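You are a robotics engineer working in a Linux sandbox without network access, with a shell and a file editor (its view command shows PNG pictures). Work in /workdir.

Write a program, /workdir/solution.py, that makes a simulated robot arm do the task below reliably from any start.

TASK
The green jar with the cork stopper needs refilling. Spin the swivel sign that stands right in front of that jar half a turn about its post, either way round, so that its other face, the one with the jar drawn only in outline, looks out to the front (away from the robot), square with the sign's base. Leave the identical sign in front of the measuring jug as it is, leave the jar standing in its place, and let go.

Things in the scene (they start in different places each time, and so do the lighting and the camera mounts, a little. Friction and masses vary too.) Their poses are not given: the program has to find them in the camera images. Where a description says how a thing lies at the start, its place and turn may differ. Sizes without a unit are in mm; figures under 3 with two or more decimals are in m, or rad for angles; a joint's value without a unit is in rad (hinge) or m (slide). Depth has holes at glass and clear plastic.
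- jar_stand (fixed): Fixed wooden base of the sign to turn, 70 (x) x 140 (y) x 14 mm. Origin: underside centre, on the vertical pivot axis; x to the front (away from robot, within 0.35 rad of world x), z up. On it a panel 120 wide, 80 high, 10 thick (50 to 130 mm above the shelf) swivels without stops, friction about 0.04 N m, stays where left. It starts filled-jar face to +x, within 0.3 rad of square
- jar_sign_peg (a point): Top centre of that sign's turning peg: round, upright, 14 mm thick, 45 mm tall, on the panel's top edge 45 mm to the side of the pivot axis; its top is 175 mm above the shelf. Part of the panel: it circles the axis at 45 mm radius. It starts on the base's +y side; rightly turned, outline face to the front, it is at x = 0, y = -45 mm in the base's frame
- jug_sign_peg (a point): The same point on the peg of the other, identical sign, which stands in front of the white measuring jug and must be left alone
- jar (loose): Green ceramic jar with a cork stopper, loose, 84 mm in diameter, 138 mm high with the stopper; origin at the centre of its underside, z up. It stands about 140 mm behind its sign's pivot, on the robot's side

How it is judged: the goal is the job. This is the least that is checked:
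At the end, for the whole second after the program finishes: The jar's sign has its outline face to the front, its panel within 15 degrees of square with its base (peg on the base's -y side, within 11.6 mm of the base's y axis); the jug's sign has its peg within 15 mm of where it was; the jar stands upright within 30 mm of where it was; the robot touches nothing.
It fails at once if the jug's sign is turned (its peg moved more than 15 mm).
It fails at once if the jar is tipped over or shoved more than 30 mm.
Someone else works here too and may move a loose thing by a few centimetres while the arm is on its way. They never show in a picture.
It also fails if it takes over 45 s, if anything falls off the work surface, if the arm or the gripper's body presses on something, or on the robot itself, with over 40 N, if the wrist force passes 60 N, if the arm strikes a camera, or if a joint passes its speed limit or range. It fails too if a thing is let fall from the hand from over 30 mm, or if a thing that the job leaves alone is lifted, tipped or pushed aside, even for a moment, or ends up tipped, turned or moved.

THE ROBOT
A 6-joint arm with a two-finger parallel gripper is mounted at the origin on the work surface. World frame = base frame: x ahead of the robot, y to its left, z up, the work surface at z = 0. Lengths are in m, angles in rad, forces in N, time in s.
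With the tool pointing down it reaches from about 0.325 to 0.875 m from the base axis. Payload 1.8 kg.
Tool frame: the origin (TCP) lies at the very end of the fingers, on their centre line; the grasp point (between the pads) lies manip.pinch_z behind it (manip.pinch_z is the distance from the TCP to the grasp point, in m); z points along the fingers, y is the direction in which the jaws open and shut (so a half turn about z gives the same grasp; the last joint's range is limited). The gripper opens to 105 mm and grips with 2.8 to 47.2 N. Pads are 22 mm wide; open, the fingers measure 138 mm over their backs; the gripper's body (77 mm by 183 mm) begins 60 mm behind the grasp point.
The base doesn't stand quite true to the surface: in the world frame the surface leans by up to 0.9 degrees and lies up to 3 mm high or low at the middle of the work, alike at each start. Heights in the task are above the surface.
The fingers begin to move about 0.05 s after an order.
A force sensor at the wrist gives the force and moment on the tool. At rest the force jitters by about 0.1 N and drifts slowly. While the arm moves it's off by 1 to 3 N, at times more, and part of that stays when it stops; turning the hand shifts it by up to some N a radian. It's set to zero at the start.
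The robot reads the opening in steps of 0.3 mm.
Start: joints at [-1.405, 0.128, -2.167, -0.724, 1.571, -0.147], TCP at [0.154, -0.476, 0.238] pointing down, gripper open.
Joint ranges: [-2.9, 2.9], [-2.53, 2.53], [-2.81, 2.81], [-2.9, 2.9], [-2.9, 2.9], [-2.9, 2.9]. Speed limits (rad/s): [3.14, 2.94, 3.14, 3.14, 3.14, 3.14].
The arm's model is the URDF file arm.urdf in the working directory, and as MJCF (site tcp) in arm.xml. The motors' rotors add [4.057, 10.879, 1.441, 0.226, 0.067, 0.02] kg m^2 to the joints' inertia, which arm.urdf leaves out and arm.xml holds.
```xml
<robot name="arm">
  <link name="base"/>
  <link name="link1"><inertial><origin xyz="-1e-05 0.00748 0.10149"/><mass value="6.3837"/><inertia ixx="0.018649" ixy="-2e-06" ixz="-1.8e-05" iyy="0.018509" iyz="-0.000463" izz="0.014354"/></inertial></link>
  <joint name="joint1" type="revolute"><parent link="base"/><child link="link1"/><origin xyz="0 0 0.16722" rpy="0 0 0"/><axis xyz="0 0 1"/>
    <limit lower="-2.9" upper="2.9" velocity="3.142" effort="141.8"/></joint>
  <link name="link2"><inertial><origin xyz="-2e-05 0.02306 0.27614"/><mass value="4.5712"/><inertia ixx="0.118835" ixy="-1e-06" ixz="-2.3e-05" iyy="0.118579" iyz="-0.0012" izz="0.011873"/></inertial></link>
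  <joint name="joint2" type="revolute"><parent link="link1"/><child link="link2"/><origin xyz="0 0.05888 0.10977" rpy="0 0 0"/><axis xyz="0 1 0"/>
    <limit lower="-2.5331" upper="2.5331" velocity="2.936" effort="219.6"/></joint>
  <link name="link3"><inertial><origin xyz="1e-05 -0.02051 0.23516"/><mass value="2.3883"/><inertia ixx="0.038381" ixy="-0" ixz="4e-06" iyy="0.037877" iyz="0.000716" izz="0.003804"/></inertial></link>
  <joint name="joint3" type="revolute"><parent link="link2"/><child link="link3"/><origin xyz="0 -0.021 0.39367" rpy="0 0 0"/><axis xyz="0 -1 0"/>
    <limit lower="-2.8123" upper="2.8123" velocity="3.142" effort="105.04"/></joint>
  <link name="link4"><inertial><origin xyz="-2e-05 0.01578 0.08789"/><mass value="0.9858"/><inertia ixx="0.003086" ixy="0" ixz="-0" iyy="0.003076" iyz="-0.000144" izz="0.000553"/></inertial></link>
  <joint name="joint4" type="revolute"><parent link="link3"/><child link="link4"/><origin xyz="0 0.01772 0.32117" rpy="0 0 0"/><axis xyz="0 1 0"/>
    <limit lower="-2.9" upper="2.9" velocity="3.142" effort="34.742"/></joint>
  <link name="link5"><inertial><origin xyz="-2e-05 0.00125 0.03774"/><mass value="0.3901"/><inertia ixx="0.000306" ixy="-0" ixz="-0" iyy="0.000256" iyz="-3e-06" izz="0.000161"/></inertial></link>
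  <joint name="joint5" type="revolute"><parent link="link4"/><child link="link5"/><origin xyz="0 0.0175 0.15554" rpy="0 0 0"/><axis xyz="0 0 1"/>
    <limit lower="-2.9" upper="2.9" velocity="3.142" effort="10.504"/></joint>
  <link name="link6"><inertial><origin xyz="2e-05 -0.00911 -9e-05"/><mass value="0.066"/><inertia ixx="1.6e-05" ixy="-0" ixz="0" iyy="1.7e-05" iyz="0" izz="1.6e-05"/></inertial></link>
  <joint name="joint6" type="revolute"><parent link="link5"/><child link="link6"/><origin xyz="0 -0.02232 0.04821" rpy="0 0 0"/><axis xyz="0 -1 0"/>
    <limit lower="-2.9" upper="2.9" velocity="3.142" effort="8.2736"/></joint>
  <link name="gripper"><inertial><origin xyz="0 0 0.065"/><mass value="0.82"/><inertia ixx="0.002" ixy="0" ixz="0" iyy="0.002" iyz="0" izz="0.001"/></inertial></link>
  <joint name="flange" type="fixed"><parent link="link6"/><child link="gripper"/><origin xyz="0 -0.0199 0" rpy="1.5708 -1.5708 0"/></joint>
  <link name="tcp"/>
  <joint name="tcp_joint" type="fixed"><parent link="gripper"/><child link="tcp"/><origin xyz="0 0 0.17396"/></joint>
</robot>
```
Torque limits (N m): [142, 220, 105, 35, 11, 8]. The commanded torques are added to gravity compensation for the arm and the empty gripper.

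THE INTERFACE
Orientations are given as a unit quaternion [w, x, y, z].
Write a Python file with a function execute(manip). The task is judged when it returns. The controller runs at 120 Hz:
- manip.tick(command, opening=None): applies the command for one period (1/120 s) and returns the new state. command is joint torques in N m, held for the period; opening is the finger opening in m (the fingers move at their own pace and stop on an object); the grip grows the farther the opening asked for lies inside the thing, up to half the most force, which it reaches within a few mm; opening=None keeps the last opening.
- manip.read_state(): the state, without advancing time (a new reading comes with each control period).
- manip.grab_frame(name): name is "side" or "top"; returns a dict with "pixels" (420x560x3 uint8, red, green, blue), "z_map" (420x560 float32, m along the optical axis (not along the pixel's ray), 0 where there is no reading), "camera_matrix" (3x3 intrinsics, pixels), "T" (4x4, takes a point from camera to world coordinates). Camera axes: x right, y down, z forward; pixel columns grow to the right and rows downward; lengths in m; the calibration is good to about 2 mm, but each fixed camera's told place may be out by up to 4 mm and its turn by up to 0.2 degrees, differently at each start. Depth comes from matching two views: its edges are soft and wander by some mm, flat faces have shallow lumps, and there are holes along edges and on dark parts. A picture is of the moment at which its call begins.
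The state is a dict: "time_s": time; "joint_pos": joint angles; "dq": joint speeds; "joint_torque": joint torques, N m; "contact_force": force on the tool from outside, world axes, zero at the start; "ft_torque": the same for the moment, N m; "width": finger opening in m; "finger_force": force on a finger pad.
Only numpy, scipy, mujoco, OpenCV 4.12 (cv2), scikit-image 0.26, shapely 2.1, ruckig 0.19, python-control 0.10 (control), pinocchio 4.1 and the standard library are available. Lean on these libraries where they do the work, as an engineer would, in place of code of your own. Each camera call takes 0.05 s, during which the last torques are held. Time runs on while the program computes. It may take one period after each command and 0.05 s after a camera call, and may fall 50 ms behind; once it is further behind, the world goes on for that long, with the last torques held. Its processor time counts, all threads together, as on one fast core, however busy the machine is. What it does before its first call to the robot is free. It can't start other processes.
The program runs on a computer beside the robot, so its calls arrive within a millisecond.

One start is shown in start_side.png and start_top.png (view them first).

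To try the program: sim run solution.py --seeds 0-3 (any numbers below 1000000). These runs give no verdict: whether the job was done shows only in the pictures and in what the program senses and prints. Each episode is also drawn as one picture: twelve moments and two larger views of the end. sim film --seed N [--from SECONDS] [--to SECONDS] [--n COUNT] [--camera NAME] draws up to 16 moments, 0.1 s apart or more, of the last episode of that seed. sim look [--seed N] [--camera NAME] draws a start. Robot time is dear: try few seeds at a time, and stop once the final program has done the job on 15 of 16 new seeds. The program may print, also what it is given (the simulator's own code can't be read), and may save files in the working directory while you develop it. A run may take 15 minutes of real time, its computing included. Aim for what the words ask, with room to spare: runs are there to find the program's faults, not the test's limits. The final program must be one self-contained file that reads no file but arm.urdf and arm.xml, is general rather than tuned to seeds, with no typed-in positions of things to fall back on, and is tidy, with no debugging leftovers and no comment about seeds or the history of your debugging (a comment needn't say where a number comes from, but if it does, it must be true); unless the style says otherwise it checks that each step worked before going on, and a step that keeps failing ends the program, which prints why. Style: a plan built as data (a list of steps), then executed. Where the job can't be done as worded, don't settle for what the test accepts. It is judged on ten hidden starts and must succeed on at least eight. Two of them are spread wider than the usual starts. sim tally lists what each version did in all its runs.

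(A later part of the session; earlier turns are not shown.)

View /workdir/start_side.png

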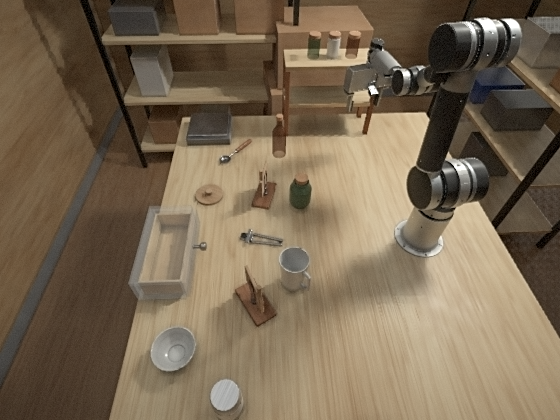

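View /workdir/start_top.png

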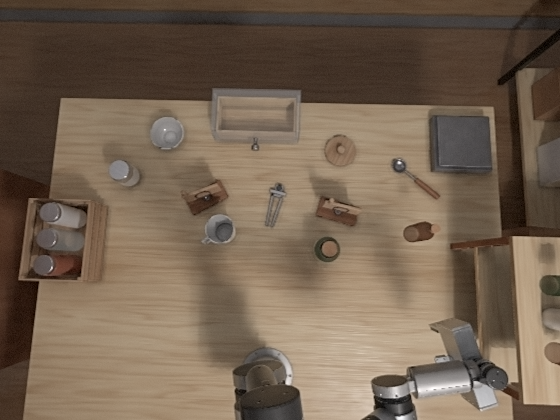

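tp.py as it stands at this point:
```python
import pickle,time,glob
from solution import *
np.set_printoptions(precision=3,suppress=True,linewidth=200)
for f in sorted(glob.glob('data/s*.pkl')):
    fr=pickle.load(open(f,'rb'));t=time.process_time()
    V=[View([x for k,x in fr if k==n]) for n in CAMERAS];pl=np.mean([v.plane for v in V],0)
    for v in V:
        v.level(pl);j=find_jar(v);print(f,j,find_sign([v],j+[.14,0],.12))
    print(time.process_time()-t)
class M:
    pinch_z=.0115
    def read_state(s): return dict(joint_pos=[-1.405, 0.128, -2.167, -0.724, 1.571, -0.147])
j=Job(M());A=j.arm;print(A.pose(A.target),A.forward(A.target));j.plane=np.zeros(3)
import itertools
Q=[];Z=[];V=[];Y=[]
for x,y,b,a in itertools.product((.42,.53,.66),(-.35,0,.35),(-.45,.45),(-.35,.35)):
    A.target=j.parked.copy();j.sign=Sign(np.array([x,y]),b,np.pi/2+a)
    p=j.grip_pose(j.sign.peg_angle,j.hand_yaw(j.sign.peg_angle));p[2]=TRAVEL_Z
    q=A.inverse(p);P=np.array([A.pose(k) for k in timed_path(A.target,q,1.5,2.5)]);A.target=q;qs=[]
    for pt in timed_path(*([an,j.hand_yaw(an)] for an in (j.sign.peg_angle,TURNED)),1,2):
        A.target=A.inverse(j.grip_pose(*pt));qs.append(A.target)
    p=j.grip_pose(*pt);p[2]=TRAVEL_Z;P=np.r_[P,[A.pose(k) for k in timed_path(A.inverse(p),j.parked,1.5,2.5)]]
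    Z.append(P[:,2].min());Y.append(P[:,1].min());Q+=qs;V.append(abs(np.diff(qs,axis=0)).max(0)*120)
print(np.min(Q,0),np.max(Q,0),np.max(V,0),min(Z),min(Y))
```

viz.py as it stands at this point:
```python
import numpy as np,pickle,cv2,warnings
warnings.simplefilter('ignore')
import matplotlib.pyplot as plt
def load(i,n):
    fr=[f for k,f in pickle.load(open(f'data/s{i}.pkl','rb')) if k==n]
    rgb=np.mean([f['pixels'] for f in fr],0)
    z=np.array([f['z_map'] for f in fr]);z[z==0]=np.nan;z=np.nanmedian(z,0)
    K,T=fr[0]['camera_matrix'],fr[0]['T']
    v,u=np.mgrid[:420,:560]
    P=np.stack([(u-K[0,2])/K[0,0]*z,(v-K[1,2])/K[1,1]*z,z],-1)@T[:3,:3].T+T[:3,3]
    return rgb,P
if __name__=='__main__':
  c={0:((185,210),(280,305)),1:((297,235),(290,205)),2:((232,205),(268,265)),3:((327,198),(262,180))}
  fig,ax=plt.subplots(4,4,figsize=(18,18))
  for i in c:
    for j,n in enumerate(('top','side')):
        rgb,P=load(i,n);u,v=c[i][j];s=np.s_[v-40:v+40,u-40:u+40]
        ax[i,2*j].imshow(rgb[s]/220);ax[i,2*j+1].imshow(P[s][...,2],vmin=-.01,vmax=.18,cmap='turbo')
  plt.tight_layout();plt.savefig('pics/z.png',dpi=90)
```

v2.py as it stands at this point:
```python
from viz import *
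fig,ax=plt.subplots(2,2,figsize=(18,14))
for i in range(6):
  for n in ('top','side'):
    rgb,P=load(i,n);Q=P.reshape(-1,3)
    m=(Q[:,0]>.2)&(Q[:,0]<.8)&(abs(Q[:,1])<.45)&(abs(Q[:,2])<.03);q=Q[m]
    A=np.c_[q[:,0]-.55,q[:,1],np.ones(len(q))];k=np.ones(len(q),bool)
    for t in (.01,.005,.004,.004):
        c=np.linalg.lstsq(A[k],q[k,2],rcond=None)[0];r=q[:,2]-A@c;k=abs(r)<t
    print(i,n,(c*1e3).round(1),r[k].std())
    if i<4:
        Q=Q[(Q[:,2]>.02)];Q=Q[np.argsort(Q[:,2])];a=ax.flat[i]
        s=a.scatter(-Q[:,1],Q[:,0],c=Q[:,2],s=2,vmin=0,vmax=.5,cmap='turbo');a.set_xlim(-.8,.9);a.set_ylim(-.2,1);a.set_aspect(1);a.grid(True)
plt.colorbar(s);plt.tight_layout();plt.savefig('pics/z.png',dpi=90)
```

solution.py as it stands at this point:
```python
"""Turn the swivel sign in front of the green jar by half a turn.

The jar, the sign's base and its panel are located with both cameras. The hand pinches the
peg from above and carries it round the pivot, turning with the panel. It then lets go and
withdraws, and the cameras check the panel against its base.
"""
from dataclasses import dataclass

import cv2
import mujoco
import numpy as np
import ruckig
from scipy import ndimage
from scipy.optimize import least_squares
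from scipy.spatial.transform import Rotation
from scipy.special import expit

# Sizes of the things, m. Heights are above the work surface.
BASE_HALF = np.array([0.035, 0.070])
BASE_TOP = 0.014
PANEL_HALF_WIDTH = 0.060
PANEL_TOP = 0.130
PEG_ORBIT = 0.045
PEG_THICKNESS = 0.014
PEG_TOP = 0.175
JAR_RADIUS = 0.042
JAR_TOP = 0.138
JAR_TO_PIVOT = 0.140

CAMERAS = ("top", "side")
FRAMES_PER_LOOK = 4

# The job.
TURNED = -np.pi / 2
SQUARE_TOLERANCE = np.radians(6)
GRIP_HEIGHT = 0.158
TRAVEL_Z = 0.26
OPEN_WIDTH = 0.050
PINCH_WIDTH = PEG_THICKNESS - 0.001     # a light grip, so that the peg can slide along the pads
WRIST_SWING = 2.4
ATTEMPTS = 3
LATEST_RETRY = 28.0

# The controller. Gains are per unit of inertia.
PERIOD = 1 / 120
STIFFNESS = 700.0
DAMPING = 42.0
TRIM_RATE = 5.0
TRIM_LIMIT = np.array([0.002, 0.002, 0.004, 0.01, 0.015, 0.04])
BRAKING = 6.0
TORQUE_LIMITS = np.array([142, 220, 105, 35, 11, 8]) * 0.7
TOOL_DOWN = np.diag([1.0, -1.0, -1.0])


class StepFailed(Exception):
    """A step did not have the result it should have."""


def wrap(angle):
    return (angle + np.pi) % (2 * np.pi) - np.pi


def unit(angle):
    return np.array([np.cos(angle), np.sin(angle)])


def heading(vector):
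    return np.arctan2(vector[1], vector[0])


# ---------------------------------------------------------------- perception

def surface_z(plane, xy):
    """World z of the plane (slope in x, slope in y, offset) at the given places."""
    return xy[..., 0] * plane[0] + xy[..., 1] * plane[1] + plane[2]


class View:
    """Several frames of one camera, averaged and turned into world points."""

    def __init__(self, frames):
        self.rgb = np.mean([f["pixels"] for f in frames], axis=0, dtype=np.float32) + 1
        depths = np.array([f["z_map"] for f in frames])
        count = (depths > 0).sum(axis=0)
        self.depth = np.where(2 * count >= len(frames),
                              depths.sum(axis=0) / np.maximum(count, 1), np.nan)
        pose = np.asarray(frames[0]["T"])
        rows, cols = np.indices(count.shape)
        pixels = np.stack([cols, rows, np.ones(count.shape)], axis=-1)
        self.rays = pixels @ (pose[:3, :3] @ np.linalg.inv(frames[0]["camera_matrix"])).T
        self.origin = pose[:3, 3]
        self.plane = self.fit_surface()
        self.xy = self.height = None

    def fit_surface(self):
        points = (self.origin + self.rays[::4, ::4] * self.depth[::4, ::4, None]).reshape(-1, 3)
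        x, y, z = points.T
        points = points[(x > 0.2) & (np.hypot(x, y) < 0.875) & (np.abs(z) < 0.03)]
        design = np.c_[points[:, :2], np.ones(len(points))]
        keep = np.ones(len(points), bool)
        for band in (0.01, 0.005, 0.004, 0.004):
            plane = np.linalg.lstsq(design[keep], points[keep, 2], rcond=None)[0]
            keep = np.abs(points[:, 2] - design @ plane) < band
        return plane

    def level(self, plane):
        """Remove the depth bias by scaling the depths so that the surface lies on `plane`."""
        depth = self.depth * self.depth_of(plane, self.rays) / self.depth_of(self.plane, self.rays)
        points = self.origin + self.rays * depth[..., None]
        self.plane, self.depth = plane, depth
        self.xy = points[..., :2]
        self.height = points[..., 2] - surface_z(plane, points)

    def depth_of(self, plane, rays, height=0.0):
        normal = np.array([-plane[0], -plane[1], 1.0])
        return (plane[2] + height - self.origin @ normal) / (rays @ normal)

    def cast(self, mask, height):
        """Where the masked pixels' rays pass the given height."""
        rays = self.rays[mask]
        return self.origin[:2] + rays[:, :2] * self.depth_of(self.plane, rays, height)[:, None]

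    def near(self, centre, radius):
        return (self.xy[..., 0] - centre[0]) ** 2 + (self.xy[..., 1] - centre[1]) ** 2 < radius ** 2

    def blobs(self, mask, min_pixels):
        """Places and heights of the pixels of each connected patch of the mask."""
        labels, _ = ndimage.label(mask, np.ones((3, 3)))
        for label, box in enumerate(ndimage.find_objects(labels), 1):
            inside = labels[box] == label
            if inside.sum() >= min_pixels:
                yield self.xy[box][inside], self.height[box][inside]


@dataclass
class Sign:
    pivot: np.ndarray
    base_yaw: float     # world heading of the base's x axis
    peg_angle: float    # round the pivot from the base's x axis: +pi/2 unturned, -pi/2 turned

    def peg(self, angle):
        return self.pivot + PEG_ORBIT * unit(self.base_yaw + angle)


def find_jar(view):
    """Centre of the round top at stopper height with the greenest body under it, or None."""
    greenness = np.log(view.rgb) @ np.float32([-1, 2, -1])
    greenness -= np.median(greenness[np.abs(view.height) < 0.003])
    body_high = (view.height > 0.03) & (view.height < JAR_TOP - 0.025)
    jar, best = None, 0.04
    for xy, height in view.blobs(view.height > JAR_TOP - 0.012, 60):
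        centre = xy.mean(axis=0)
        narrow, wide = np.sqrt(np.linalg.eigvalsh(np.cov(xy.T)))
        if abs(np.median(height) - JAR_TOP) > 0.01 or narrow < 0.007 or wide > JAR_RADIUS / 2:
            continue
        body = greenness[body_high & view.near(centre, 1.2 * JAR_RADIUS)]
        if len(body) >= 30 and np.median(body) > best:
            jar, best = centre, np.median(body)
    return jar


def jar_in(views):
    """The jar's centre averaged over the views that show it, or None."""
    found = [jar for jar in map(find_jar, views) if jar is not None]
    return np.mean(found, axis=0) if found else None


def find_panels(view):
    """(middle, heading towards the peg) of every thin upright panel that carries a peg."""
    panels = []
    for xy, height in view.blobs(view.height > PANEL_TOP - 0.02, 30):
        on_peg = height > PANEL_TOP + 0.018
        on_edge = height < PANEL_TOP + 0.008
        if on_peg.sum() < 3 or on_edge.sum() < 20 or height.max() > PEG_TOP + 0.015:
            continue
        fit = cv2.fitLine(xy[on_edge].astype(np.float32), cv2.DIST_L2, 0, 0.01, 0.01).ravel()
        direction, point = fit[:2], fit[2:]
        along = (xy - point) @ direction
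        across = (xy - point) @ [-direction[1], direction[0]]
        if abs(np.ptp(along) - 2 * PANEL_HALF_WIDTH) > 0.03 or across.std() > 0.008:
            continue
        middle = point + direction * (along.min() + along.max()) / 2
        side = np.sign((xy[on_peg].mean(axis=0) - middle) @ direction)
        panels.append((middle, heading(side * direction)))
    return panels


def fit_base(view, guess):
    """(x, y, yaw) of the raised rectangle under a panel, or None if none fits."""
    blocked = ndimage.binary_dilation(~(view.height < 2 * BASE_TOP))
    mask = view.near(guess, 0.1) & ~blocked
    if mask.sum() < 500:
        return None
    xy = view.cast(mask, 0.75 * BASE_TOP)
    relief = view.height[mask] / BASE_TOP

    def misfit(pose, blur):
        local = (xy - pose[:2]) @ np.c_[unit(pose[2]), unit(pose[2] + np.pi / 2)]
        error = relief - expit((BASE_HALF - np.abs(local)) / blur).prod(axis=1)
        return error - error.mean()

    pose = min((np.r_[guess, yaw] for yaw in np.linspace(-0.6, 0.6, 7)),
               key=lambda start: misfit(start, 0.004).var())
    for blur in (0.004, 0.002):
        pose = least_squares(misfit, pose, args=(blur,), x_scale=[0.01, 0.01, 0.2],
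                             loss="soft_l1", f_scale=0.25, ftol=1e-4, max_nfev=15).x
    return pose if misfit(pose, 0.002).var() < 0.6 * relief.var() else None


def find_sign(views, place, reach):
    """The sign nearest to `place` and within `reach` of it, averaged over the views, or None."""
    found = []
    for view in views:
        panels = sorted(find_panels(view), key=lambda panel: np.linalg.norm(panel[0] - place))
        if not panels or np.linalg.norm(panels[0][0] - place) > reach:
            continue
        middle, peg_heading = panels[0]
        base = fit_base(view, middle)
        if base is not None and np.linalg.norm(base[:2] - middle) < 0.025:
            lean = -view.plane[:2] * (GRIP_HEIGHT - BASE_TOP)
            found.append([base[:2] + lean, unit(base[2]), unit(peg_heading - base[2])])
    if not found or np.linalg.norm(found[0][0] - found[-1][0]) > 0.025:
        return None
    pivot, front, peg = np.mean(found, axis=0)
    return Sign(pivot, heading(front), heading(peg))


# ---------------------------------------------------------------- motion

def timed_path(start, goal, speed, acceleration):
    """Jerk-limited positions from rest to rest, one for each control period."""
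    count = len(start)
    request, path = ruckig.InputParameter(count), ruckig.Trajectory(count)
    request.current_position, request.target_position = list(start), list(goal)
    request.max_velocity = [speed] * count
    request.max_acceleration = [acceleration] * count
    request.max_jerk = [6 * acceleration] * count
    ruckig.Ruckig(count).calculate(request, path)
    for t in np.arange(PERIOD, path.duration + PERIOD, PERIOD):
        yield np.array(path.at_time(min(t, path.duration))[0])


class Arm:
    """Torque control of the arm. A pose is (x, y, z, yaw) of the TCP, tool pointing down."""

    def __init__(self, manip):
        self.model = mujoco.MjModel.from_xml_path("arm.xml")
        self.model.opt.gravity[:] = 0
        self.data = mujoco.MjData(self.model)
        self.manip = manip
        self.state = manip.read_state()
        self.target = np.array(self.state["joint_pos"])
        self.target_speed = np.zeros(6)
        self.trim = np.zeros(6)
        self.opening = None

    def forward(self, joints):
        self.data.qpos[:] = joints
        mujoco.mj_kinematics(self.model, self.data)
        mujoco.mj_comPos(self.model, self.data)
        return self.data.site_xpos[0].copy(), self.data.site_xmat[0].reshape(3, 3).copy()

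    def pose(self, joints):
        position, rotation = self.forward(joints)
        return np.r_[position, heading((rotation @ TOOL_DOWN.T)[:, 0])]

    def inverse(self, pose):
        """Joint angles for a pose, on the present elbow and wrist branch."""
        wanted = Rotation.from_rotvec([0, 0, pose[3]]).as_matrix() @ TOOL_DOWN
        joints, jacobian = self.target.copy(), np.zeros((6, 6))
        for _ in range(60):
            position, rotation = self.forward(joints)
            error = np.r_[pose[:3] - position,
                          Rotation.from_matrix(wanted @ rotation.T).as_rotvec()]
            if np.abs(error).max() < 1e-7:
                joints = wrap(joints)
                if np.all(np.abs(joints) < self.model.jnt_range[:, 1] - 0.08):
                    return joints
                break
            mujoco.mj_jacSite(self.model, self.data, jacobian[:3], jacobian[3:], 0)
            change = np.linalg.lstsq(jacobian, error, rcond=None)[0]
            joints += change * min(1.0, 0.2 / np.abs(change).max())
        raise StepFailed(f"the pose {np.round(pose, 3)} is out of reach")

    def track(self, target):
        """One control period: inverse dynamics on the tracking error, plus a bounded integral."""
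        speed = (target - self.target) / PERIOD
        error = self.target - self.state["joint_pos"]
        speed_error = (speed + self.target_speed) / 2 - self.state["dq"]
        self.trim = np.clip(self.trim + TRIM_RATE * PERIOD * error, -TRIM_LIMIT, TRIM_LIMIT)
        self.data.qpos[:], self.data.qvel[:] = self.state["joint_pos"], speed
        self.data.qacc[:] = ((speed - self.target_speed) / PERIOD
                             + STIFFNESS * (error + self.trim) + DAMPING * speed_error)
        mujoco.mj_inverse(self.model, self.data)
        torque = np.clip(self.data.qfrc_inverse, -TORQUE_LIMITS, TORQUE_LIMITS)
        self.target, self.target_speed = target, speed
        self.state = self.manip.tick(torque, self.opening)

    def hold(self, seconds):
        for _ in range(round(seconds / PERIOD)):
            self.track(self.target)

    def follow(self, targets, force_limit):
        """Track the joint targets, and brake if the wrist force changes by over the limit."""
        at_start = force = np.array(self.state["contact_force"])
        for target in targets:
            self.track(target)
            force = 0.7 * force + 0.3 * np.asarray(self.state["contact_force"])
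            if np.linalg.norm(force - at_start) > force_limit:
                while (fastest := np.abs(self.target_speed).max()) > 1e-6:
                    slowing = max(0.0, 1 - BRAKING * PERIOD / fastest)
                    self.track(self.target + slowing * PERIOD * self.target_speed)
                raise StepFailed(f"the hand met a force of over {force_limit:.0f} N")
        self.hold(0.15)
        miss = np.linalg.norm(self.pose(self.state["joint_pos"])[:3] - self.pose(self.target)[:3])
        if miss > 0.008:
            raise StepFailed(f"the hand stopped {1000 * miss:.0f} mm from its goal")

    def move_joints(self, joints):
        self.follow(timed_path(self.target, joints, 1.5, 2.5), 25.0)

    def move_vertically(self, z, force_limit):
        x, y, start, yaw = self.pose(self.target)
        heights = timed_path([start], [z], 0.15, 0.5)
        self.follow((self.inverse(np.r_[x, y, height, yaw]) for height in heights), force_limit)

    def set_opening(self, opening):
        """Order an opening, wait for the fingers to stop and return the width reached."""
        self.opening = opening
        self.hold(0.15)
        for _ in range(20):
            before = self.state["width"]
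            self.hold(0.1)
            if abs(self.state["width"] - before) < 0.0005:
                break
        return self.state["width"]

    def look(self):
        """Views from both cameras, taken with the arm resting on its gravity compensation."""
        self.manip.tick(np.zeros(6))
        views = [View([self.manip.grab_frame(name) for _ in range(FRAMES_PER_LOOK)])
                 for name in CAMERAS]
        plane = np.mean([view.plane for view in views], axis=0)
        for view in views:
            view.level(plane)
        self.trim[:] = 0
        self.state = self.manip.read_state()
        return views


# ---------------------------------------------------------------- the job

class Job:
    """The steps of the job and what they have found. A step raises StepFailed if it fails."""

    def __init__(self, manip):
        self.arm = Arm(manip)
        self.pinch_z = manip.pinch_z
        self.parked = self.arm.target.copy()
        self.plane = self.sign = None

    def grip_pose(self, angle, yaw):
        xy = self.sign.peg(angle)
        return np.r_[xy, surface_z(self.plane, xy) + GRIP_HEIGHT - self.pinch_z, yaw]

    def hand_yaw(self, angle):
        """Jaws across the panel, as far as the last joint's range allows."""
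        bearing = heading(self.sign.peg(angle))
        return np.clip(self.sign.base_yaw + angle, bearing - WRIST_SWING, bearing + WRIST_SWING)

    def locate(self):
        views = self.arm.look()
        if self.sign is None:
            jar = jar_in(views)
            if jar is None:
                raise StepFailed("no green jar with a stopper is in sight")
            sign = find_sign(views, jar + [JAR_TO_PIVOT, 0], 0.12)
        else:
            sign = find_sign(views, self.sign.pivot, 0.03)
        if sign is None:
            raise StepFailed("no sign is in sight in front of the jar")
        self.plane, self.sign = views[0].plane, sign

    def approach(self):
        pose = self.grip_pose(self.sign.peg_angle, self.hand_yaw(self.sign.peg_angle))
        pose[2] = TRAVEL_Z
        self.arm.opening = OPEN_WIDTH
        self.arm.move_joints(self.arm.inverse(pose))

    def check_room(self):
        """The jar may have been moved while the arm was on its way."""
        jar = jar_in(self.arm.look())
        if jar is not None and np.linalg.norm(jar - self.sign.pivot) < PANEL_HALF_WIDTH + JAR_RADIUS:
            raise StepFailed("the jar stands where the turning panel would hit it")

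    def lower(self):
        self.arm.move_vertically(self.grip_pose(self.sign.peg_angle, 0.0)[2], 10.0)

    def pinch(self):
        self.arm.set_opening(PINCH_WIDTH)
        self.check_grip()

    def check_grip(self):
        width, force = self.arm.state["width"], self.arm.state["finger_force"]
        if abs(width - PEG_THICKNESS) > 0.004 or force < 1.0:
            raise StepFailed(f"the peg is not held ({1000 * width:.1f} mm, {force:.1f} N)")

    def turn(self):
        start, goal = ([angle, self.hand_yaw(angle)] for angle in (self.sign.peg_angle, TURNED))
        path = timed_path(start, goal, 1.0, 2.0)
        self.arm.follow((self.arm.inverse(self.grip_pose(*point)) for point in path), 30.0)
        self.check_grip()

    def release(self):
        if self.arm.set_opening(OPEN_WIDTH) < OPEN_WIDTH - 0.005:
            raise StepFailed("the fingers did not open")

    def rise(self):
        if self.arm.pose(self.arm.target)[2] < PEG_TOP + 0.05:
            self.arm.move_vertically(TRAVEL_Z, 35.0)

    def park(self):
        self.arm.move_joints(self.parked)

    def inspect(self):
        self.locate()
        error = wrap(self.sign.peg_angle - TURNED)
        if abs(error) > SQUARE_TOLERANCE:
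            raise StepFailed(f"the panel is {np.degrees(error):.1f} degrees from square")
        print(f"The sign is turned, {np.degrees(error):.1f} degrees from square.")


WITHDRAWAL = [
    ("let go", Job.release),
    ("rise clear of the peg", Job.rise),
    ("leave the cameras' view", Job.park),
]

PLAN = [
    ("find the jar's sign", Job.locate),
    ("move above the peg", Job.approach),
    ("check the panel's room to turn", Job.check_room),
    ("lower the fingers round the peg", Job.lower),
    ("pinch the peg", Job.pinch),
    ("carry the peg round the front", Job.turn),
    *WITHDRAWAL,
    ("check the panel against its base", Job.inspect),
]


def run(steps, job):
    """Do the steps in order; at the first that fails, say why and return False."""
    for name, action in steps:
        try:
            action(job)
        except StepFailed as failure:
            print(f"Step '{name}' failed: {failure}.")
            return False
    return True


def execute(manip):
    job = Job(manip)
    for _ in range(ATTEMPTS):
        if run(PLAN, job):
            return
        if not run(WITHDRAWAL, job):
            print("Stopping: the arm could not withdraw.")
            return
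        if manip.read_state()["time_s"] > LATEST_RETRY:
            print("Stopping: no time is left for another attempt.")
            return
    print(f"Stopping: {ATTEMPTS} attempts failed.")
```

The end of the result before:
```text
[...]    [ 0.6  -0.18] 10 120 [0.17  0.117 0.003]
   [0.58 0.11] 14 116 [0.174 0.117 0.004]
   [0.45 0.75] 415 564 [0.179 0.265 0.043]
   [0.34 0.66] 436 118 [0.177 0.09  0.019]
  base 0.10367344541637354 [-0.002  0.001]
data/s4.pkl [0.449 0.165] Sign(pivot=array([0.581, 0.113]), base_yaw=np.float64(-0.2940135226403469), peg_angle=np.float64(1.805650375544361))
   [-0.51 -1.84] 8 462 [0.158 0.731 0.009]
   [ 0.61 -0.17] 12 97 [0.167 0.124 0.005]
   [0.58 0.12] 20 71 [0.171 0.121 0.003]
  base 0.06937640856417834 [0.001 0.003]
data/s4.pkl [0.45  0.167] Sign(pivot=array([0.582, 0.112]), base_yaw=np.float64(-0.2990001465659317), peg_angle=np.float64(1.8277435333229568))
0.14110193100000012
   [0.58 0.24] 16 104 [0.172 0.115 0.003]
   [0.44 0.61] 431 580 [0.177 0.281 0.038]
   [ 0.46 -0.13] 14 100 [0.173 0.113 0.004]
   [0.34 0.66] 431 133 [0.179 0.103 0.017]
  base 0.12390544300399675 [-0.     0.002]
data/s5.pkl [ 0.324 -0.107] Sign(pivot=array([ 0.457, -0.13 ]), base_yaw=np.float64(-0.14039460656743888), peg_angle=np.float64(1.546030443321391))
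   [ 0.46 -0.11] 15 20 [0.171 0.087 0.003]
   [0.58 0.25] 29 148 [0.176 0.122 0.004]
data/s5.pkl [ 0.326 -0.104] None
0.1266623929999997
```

```bash
cd /workdir; cat > v3.py <<'E'
from viz import *
fig,ax=plt.subplots(2,3,figsize=(15,10))
for k,(i,(u,v)) in enumerate(((5,(284,195)),(0,(258,190)))):
    rgb,P=load(i,'side');s=np.s_[v-35:v+35,u-35:u+35]
    cnt=sum((f['z_map']>0)*1 for n,f in pickle.load(open(f'data/s{i}.pkl','rb')) if n=='side')
    ax[k,0].imshow(rgb[s]/255);ax[k,1].imshow(P[s][...,2],vmin=-.01,vmax=.18,cmap='turbo');ax[k,2].imshow(cnt[s])
plt.tight_layout();plt.savefig('pics/z.png',dpi=70)
E
python3 v3.py
```

View /workdir/pics/z.png

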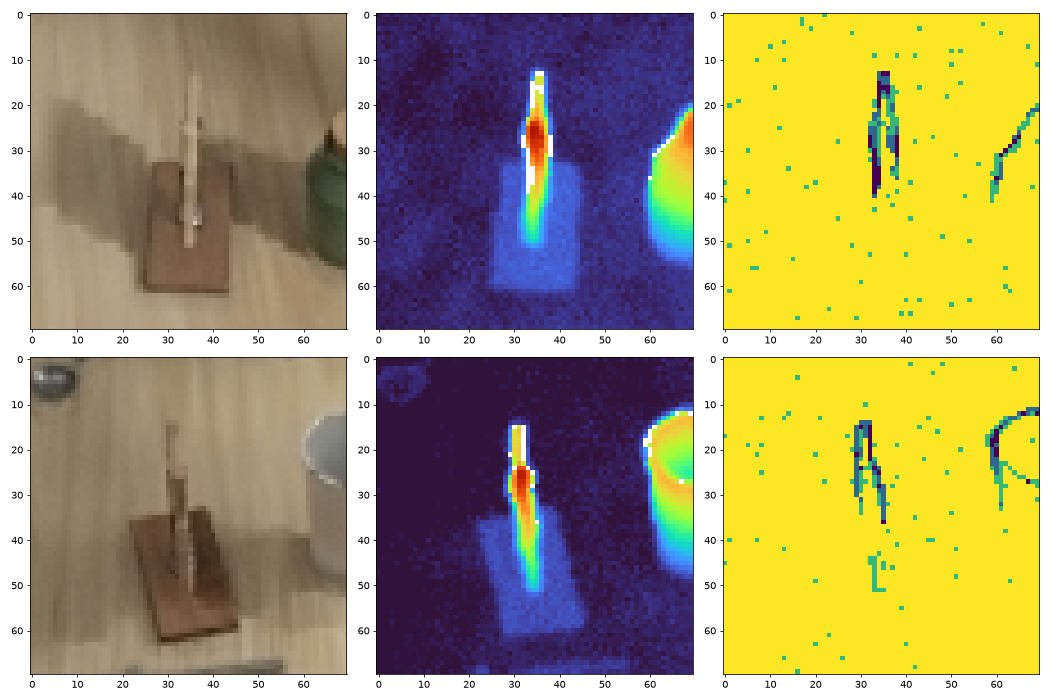

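```bash
cd /workdir; python3 - <<'E'
s=open('solution.py').read()
a=s.index('def find_sign'); b=s.index('# ---------------------------------------------------------------- motion')
s=s[:a]+'''def nearest_panel(view, place, reach):
    """The panel nearest to `place` and within `reach` of it, or None."""
    for cut in (PANEL_TOP - 0.02, PANEL_TOP - 0.04):    # seen edge-on, a panel reads too low
        panels = [panel for panel in find_panels(view, cut)
                  if np.linalg.norm(panel[0] - place) < reach]
        if panels:
            return min(panels, key=lambda panel: np.linalg.norm(panel[0] - place))
    return None


def find_sign(views, place, reach):
    """The sign nearest to `place` and within `reach` of it, averaged over the views, or None."""
    panels = in_each(views, nearest_panel, place, reach)
    if not panels:
        return None
    middle, towards_peg = np.mean(panels, axis=0)
    bases = in_each(views, fit_base, middle)
    views_agree = np.linalg.norm(towards_peg) > 0.98
    if not bases or not views_agree:
        return None
    base = np.mean(bases, axis=0)
    if np.linalg.norm(base[:2] - middle) > 0.025:
        return None
    lean = -views[0].plane[:2] * (GRIP_HEIGHT - BASE_TOP)
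    return Sign(base[:2] + lean, base[2], wrap(heading(towards_peg) - base[2]))


'''+s[b:]
s=s.replace('''def find_panels(view):
    """(middle, heading towards the peg) of every thin upright panel that carries a peg."""''','''def find_panels(view, cut):
    """(middle, direction to the peg) of each thin panel with a peg, from its part above `cut`."""''')
s=s.replace("view.height > PANEL_TOP - 0.02, 30","view.height > cut, 30").replace("(middle, heading(side * direction))","(middle, side * direction)")
s=s.replace("[jar for jar in map(find_jar, views) if jar is not None]","in_each(views, find_jar)")
s=s.replace('''def find_jar(''','''def in_each(views, finder, *args):
    """The finder's results in those views in which it finds something."""
    results = (finder(view, *args) for view in views)
    return [result for result in results if result is not None]


def find_jar(''')
s=s.replace("TRAVEL_Z = 0.26","TRAVEL_Z = 0.28")
open('solution.py','w').write(s)
E
OMP_NUM_THREADS=1 python3 tp.py | tail -8
cat > wrap.txt <<'E'

import pickle
_execute=execute
class Spy:
    def __init__(s,m): s.m=m; s.pinch_z=m.pinch_z; s.fr=[]; s.log=[]; s.job=None
    def read_state(s): return s.m.read_state()
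    def grab_frame(s,n):
        f=s.m.grab_frame(n); s.fr.append((n,f)); return f
    def tick(s,c,o=None):
        st=s.m.tick(c,o); s.log.append(np.r_[st['time_s'],st['joint_pos'],s.job.arm.target,c,st['contact_force'],st['width'],st['finger_force']]); return st
_run=run
def run(steps,job):
    job.arm.manip.job=job
    for st in steps:
        ok=_run([st],job); S=job.arm.manip.read_state(); A=job.arm
        print('%.2f'%S['time_s'],st[0],'err',((A.pose(S['joint_pos'])-A.pose(A.target))*1e3).round(1),'F',S['contact_force'].round(1),'w %.1f f %.1f'%(S['width']*1e3,S['finger_force']), (job.sign.pivot.round(4),np.degrees([job.sign.base_yaw,job.sign.peg_angle]).round(1)) if job.sign and st[1] in(Job.locate,Job.inspect) else '')
        if not ok: return False
    return True
def execute(m):
    s=Spy(m)
    try: _execute(s)
    finally:
        k=int(abs(s.fr[0][1]['T'][0,3])*1e8); print('id',k)
        pickle.dump((s.fr,np.array(s.log)),open('/workdir/data/r%d.pkl'%k,'wb'))
E
cat solution.py wrap.txt > dev.py; sim run dev.py --seeds 0; ls pics
cat > pl.py <<'E'
import pickle,sys,numpy as np,matplotlib.pyplot as plt
fr,L=pickle.load(open(f'data/r{sys.argv[1]}.pkl','rb'));t=L[:,0]
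fig,ax=plt.subplots(4,figsize=(15,13))
for a,y in zip(ax,((L[:,1:7]-L[:,7:13])*1e3,L[:,13:19],L[:,19:22],L[:,22:24]*[1e3,1])): a.plot(t,y);a.grid();a.legend('123456')
plt.tight_layout();plt.savefig('pics/z.png',dpi=85)
E
python3 pl.py 36387466
```

View /workdir/pics/z.png

```text
0.15518961100000017
data/s5.pkl [ 0.324 -0.107] Sign(pivot=array([ 0.457, -0.13 ]), base_yaw=np.float64(-0.14039460656743888), peg_angle=np.float64(1.5460304433213912))
data/s5.pkl [ 0.326 -0.104] Sign(pivot=array([ 0.458, -0.133]), base_yaw=np.float64(-0.16554616722490134), peg_angle=np.float64(1.5976588639899294))
0.13207662099999995
[ 0.154 -0.476  0.238 -1.258] (array([ 0.154, -0.476,  0.238]), array([[ 0.308, -0.951,  0.   ],
       [-0.951, -0.308,  0.   ],
       [-0.   , -0.   , -1.   ]]))
[-0.904  0.176 -2.618 -1.223  1.571 -2.546] [ 0.643  0.894 -1.201 -0.524  1.571  2.297] [0.098 0.094 0.196 0.102 0.    1.06 ] 0.21771831494315913 -0.516212842332639
seed 0: ran (15.18 s, 0.1 s of it while the program computed)
  peaks (forces smoothed over 0.04 s; joint_speed as a share of its limit): {'wrist_N': 21.52, 'joint_speed': 0.48}
  printed:
    0.46 find the jar's sign err [ 0.  0.  0. -0.] F [ 0.  -0.1  0. ] w 105.3 f 0.0 (array([0.5497, 0.2561]), array([-19.8,  91.3]))
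    2.57 move above the peg err [ 0.3 -0.7 -0.6 -8.3] F [-0.7 -1.4 -0.1] w 49.9 f 0.0 
    2.98 check the panel's room to turn err [ 0.3 -0.7 -0.6 -8.3] F [-0.8 -1.4 -0.1] w 49.9 f 0.0 
    4.47 lower the fingers round the peg err [-0.2 -0.8 -0.6 -8.2] F [-0.6 -1.1 -0.1] w 49.9 f 0.0 
    4.92 pinch the peg err [-0.2 -0.8 -0.6 -8.2] F [-1.1 -0.  -0.1] w 13.5 f 21.3 
    8.91 carry the peg round the front err [ 0.  -2.2 -0.7 10.7] F [ -4.9 -13.8   6.7] w 13.5 f 21.7 
    9.46 let go err [ 0.2 -0.4 -0.1  6.3] F [ 0.4 -0.2 -0. ] w 49.9 f 0.0 
    10.96 rise clear of the peg err [ 0.8 -0.2  0.3  6.3] F [ 0.4 -0.2 -0.1] w 49.9 f 0.0 
    13.43 leave the cameras' view err [ 0.9  0.1  0.3 -5.9] F [-0.1 -0.  -0. ] w 49.9 f 0.0 
    The sign is turned, 0.9 degrees from square.
    13.83 check the panel against its base err [ 0.9  0.1  0.3 -5.9] F [-0.2 -0.  -0.1] w 49.9 f 0.0 (array([0.5494, 0.256 ]), array([-20.3, -89.1]))
    id 36387466
seed 0 drawn, picture: /workdir/pics/film_7_0.png
1 run
all.png
film_7_0.png
z.png
```

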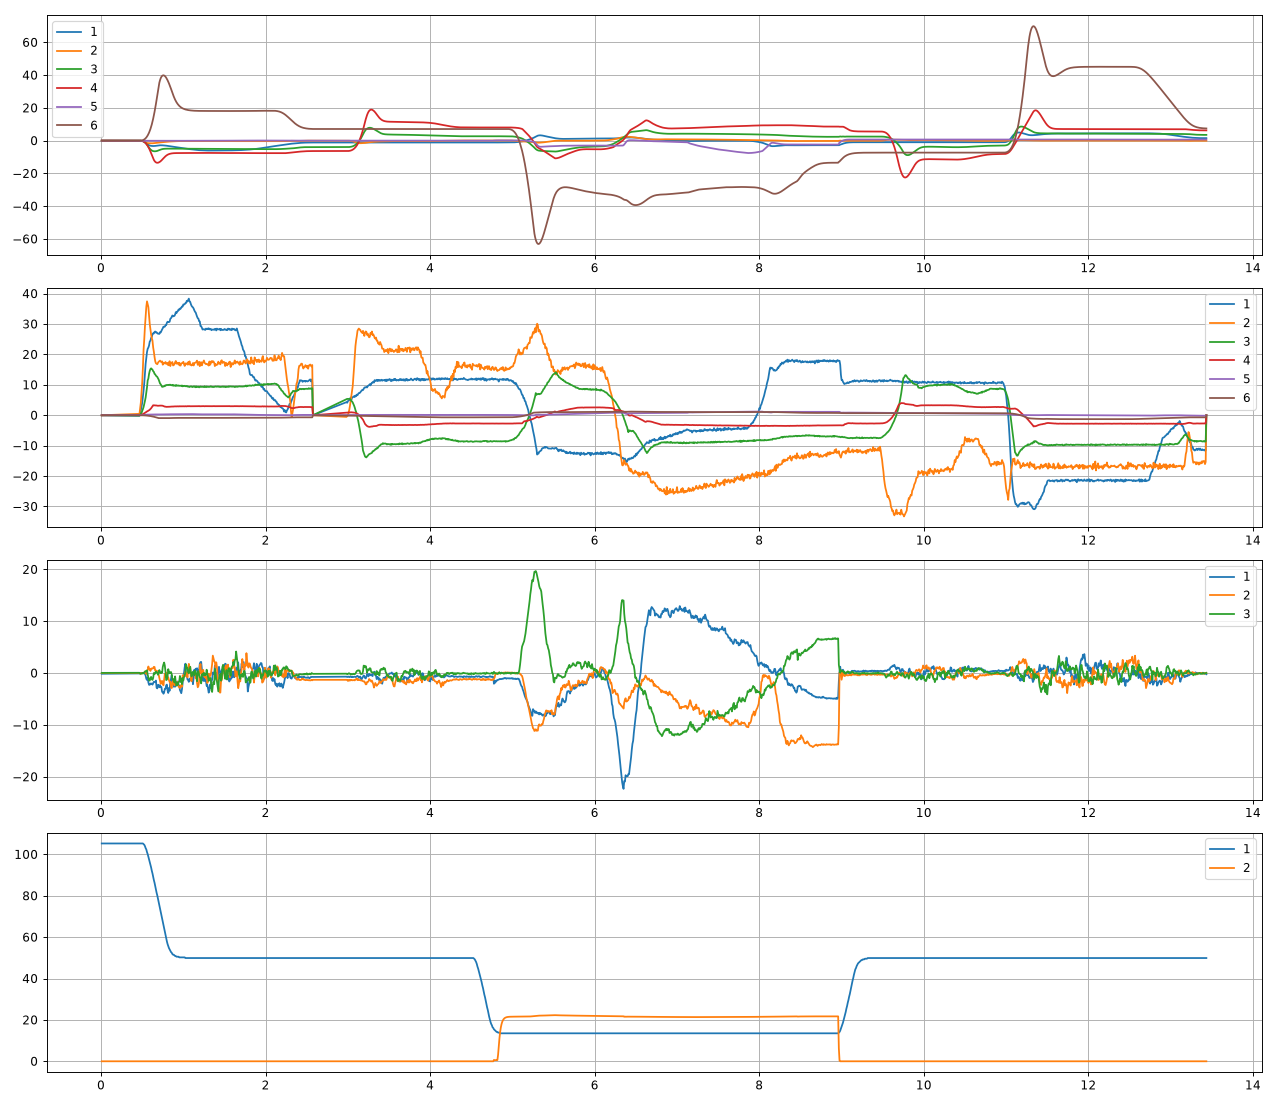

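```bash
cd /workdir; python3 - <<'E'
s=open('solution.py').read()
s=s.replace("PINCH_WIDTH = PEG_THICKNESS - 0.001     # a light grip, so that the peg can slide along the pads","PINCH_WIDTH = PEG_THICKNESS - 0.002\nPLAY = 0.002        # lets the peg slide along the pads, so the arm cannot fight the pivot")
s=s.replace('''        self.arm.set_opening(PINCH_WIDTH)
        self.check_grip()

    def check_grip(self):
        width, force = self.arm.state["width"], self.arm.state["finger_force"]
''','''        width = self.arm.set_opening(PINCH_WIDTH)
        force = self.arm.state["finger_force"]
''')
s=s.replace('''    def turn(self):''','''    def slacken(self):
        self.arm.set_opening(self.arm.state["width"] + PLAY)
        if self.arm.state["finger_force"] > 5.0:
            raise StepFailed("the fingers still squeeze the peg")

    def turn(self):''')
s=s.replace("path), 30.0)\n        self.check_grip()\n","path), 20.0)\n")
s=s.replace('''    ("carry the peg round the front", Job.turn),
''','''    ("slacken the grip", Job.slacken),
    ("carry the peg round the front", Job.turn),
    ("feel that the peg came along", Job.pinch),
''')
s=s.replace("BRAKING = 6.0\n","BRAKING = 6.0\nJOINT_FRICTION = np.array([8.5, 12.0, 6.0, 2.0, 0.0, 0.5])    # the share fed forward, N m\n")
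s=s.replace("        torque = np.clip(self.data.qfrc_inverse, -TORQUE_LIMITS, TORQUE_LIMITS)\n","        torque = self.data.qfrc_inverse + JOINT_FRICTION * np.tanh(speed / 0.01)\n")
s=s.replace("tick(torque, self.opening)","tick(np.clip(torque, -TORQUE_LIMITS, TORQUE_LIMITS), self.opening)")
s=s.replace("TRAVEL_Z, 35.0","TRAVEL_Z, 30.0")
s=s.replace("""The hand pinches the
peg from above and carries it round the pivot, turning with the panel. It then lets go and
withdraws, and the cameras check the panel against its base.""","""The hand takes the
peg from above, loosely between its pads, and carries it round the pivot, turning with the
panel. It then lets go and withdraws, and the cameras check the panel against its base.""")
open('solution.py','w').write(s)
E
cat solution.py wrap.txt > dev.py; sim run dev.py --seeds 4-5;python3 pl.py 36870637
```

View /workdir/pics/z.png

```text
seed 4: ran (15.65 s, 0.12 s of it while the program computed)
  peaks (forces smoothed over 0.04 s; joint_speed as a share of its limit): {'wrist_N': 1.81, 'joint_speed': 0.48}
  printed:
    0.47 find the jar's sign err [ 0.  0. -0.  0.] F [-0.  -0.   0.1] w 105.3 f 0.0 (array([0.5815, 0.1121]), array([-16.8, 104.4]))
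    2.42 move above the peg err [-0.1  0.3  0.1 11.5] F [0.6 0.6 0.1] w 49.9 f 0.0 
    2.83 check the panel's room to turn err [-0.1  0.3  0.1 11.5] F [0.8 0.4 0. ] w 49.9 f 0.0 
    4.37 lower the fingers round the peg err [ 0.2  0.4  0.2 11.5] F [ 0.8  0.2 -0. ] w 49.9 f 0.0 
    4.82 pinch the peg err [ 0.2  0.4  0.3 11.5] F [ 2.1  0.7 -0.2] w 13.5 f 23.6 
    5.07 slacken the grip err [ 0.2  0.4  0.2 11.5] F [ 0.7  0.4 -0. ] w 15.5 f 0.0 
    9.28 carry the peg round the front err [  0.   -0.8  -0.3 -10.8] F [ 0.9 -0.9 -0.1] w 15.5 f 0.5 
    9.53 feel that the peg came along err [ -0.   -0.8  -0.3 -10.8] F [ 0.  -1.1  1.1] w 13.5 f 23.6 
    10.08 let go err [  0.1  -0.7  -0.  -10.7] F [ 0.1  0.4 -0. ] w 49.9 f 0.0 
    11.62 rise clear of the peg err [ -0.1  -0.7  -0.2 -10.7] F [-0.   0.3 -0. ] w 49.9 f 0.0 
    13.88 leave the cameras' view err [-0.3 -0.1 -0.  11. ] F [0.1 0.2 0.2] w 49.9 f 0.0 
    The sign is turned, 1.4 degrees from square.
    14.29 check the panel against its base err [-0.3 -0.1 -0.  11. ] F [ 0.2  0.  -0.1] w 49.9 f 0.0 (array([0.5819, 0.112 ]), array([-16.5, -88.6]))
    id 38209104
seed 5: ran (15.05 s, 0.12 s of it while the program computed)
  peaks (forces smoothed over 0.04 s; joint_speed as a share of its limit): {'wrist_N': 2.03, 'joint_speed': 0.48}
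  printed:
    0.46 find the jar's sign err [-0.  0. -0. -0.] F [ 0.1 -0.   0. ] w 105.3 f 0.0 (array([ 0.4568, -0.1325]), array([-9.3, 92.1]))
    2.48 move above the peg err [-0.5  0.4 -0.8 11.9] F [ 0.2 -0.7  0.1] w 49.9 f 0.0 
    2.88 check the panel's room to turn err [-0.5  0.4 -0.8 11.9] F [ 0.  -0.8  0.1] w 49.9 f 0.0 
    4.42 lower the fingers round the peg err [ 0.4  0.1  0.3 11.9] F [ 0.2 -0.6  0.1] w 49.9 f 0.0 
    4.87 pinch the peg err [ 0.4  0.1  0.3 12. ] F [ 1.  -0.9 -0.3] w 13.5 f 23.6 
    5.12 slacken the grip err [ 0.4  0.1  0.3 11.9] F [ 0.1 -0.6  0.1] w 15.5 f 0.0 
    9.12 carry the peg round the front err [ 0.4  0.2  0.  -7.8] F [ 1.1 -0.6  0.8] w 15.5 f 0.4 
    9.37 feel that the peg came along err [ 0.3  0.2  0.  -7.9] F [ 0.6 -1.5  1.5] w 13.5 f 23.6 
    9.92 let go err [ 0.4  0.2  0.2 -7.8] F [ 0.3 -0.   0.1] w 49.9 f 0.0 
    11.45 rise clear of the peg err [-0.1  0.5 -0.2 -7.8] F [ 0.2  0.  -0.1] w 49.9 f 0.0 
    13.28 leave the cameras' view err [-0.3 -0.1  0.1 11. ] F [ 0.1 -0.1 -0.2] w 49.9 f 0.0 
    The sign is turned, 1.9 degrees from square.
    13.68 check the panel against its base err [-0.3 -0.1  0.1 11. ] F [ 0.2 -0.2 -0. ] w 49.9 f 0.0 (array([ 0.4569, -0.1316]), array([ -8.6, -88.1]))
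    id 36870637
seed 4 drawn, picture: /workdir/pics/film_9_4.png
seed 5 drawn, picture: /workdir/pics/film_9_5.png
2 run
```

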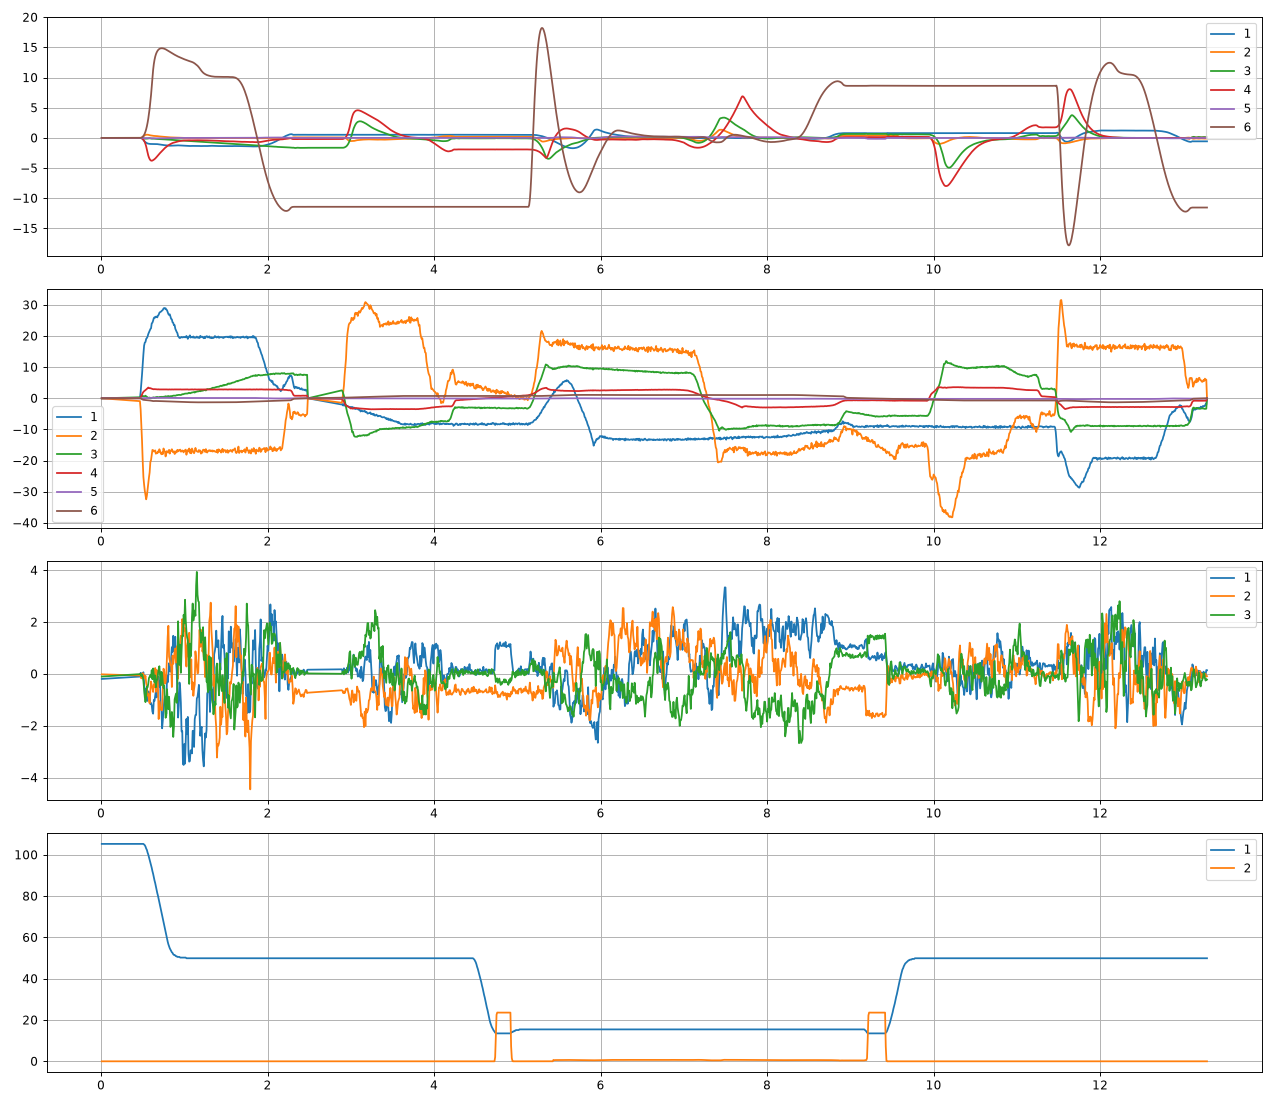

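View /workdir/pics/film_9_4.png

```bash
cd /workdir; cat > chk.py <<'E'
import pickle,glob,sys
from solution import *
np.set_printoptions(precision=1,suppress=True,linewidth=200)
for k in sys.argv[1:]:
    fr,L=pickle.load(open(f'data/r{k}.pkl','rb'));print(k)
    for i in range(0,len(fr),8):
        V=[View([x for k,x in fr[i:i+8] if k==n]) for n in CAMERAS];pl=np.mean([v.plane for v in V],0)
        for v in V:v.level(pl)
        if i==0:P=find_panels(V[0],.11)
        S=[find_sign(V,p[0],.04) for p in P]
        print('  jar',[None if j is None else j*1e3 for j in map(find_jar,V)],[s and (s.pivot*1e3,np.degrees([s.base_yaw,s.peg_angle])) for s in S])
E
python3 chk.py 36387466 38209104 36870637
```

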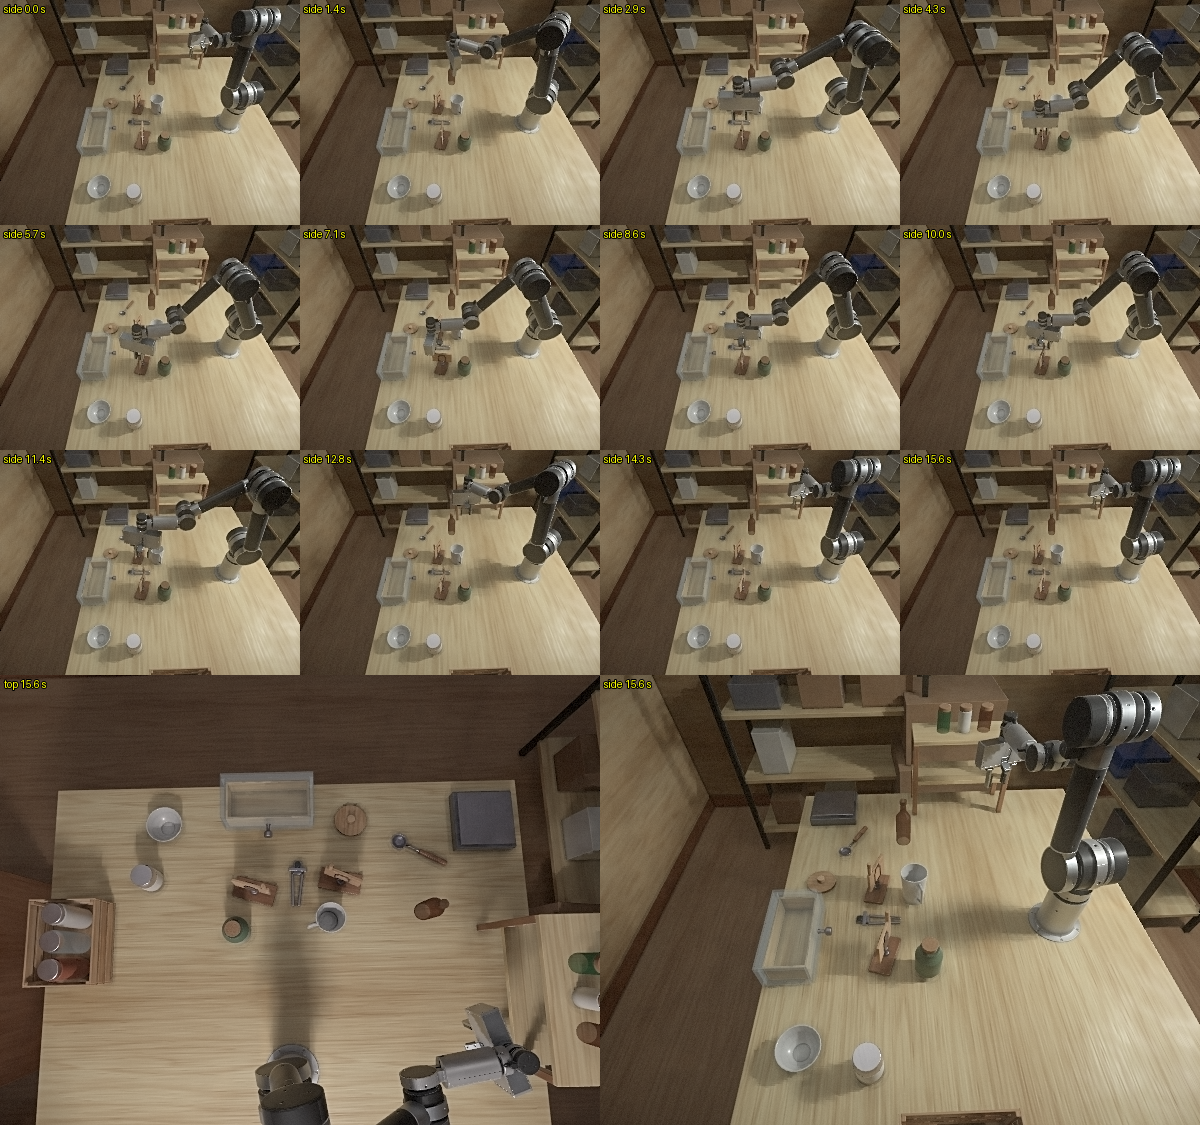

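```text
36387466
  jar [array([424.1, 308. ]), array([425.5, 314.2])] [(array([ 586.3, -169.4]), array([ 9.1, 84.8])), (array([549.7, 256.1]), array([-19.8,  91.3]))]
  jar [None, array([425.2, 313.9])] [(array([ 586.1, -172.6]), array([ 9.1, 84.4])), (array([549.5, 255.7]), array([-20. ,  90.3]))]
  jar [array([424.8, 308.5]), array([425.7, 314.4])] [(array([ 586.5, -169.6]), array([ 9.2, 84.1])), (array([549.4, 256. ]), array([-20.3, -89.1]))]
38209104
  jar [array([448. , 164.3]), array([449.4, 167.3])] [(array([ 608. , -174.1]), array([-13. ,  80.3])), (array([581.5, 112.1]), array([-16.8, 104.4]))]
  jar [None, array([450.3, 168.1])] [(array([ 607.8, -173.1]), array([-13.2,  78.5])), (array([581.8, 112.3]), array([-16.4, 104.3]))]
  jar [array([447.6, 164.2]), array([449.6, 167. ])] [(array([ 607.9, -173.9]), array([-13.2,  79.9])), (array([581.9, 112. ]), array([-16.5, -88.6]))]
36870637
  jar [array([ 323.5, -106.6]), array([ 326.3, -104.5])] [(array([585.1, 242. ]), array([-26.3,  96.6])), (array([ 456.8, -132.5]), array([-9.3, 92.1]))]
  jar [array([ 323.1, -110.7]), array([ 326.8, -104.2])] [(array([585. , 241.7]), array([-26.5,  97.2])), (array([ 457.3, -132.4]), array([-9.6, 94.6]))]
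  jar [array([ 324.2, -106.7]), array([ 325.7, -104.7])] [(array([584.9, 241.6]), array([-26.2,  96. ])), (array([ 456.9, -131.6]), array([ -8.6, -88.1]))]
```

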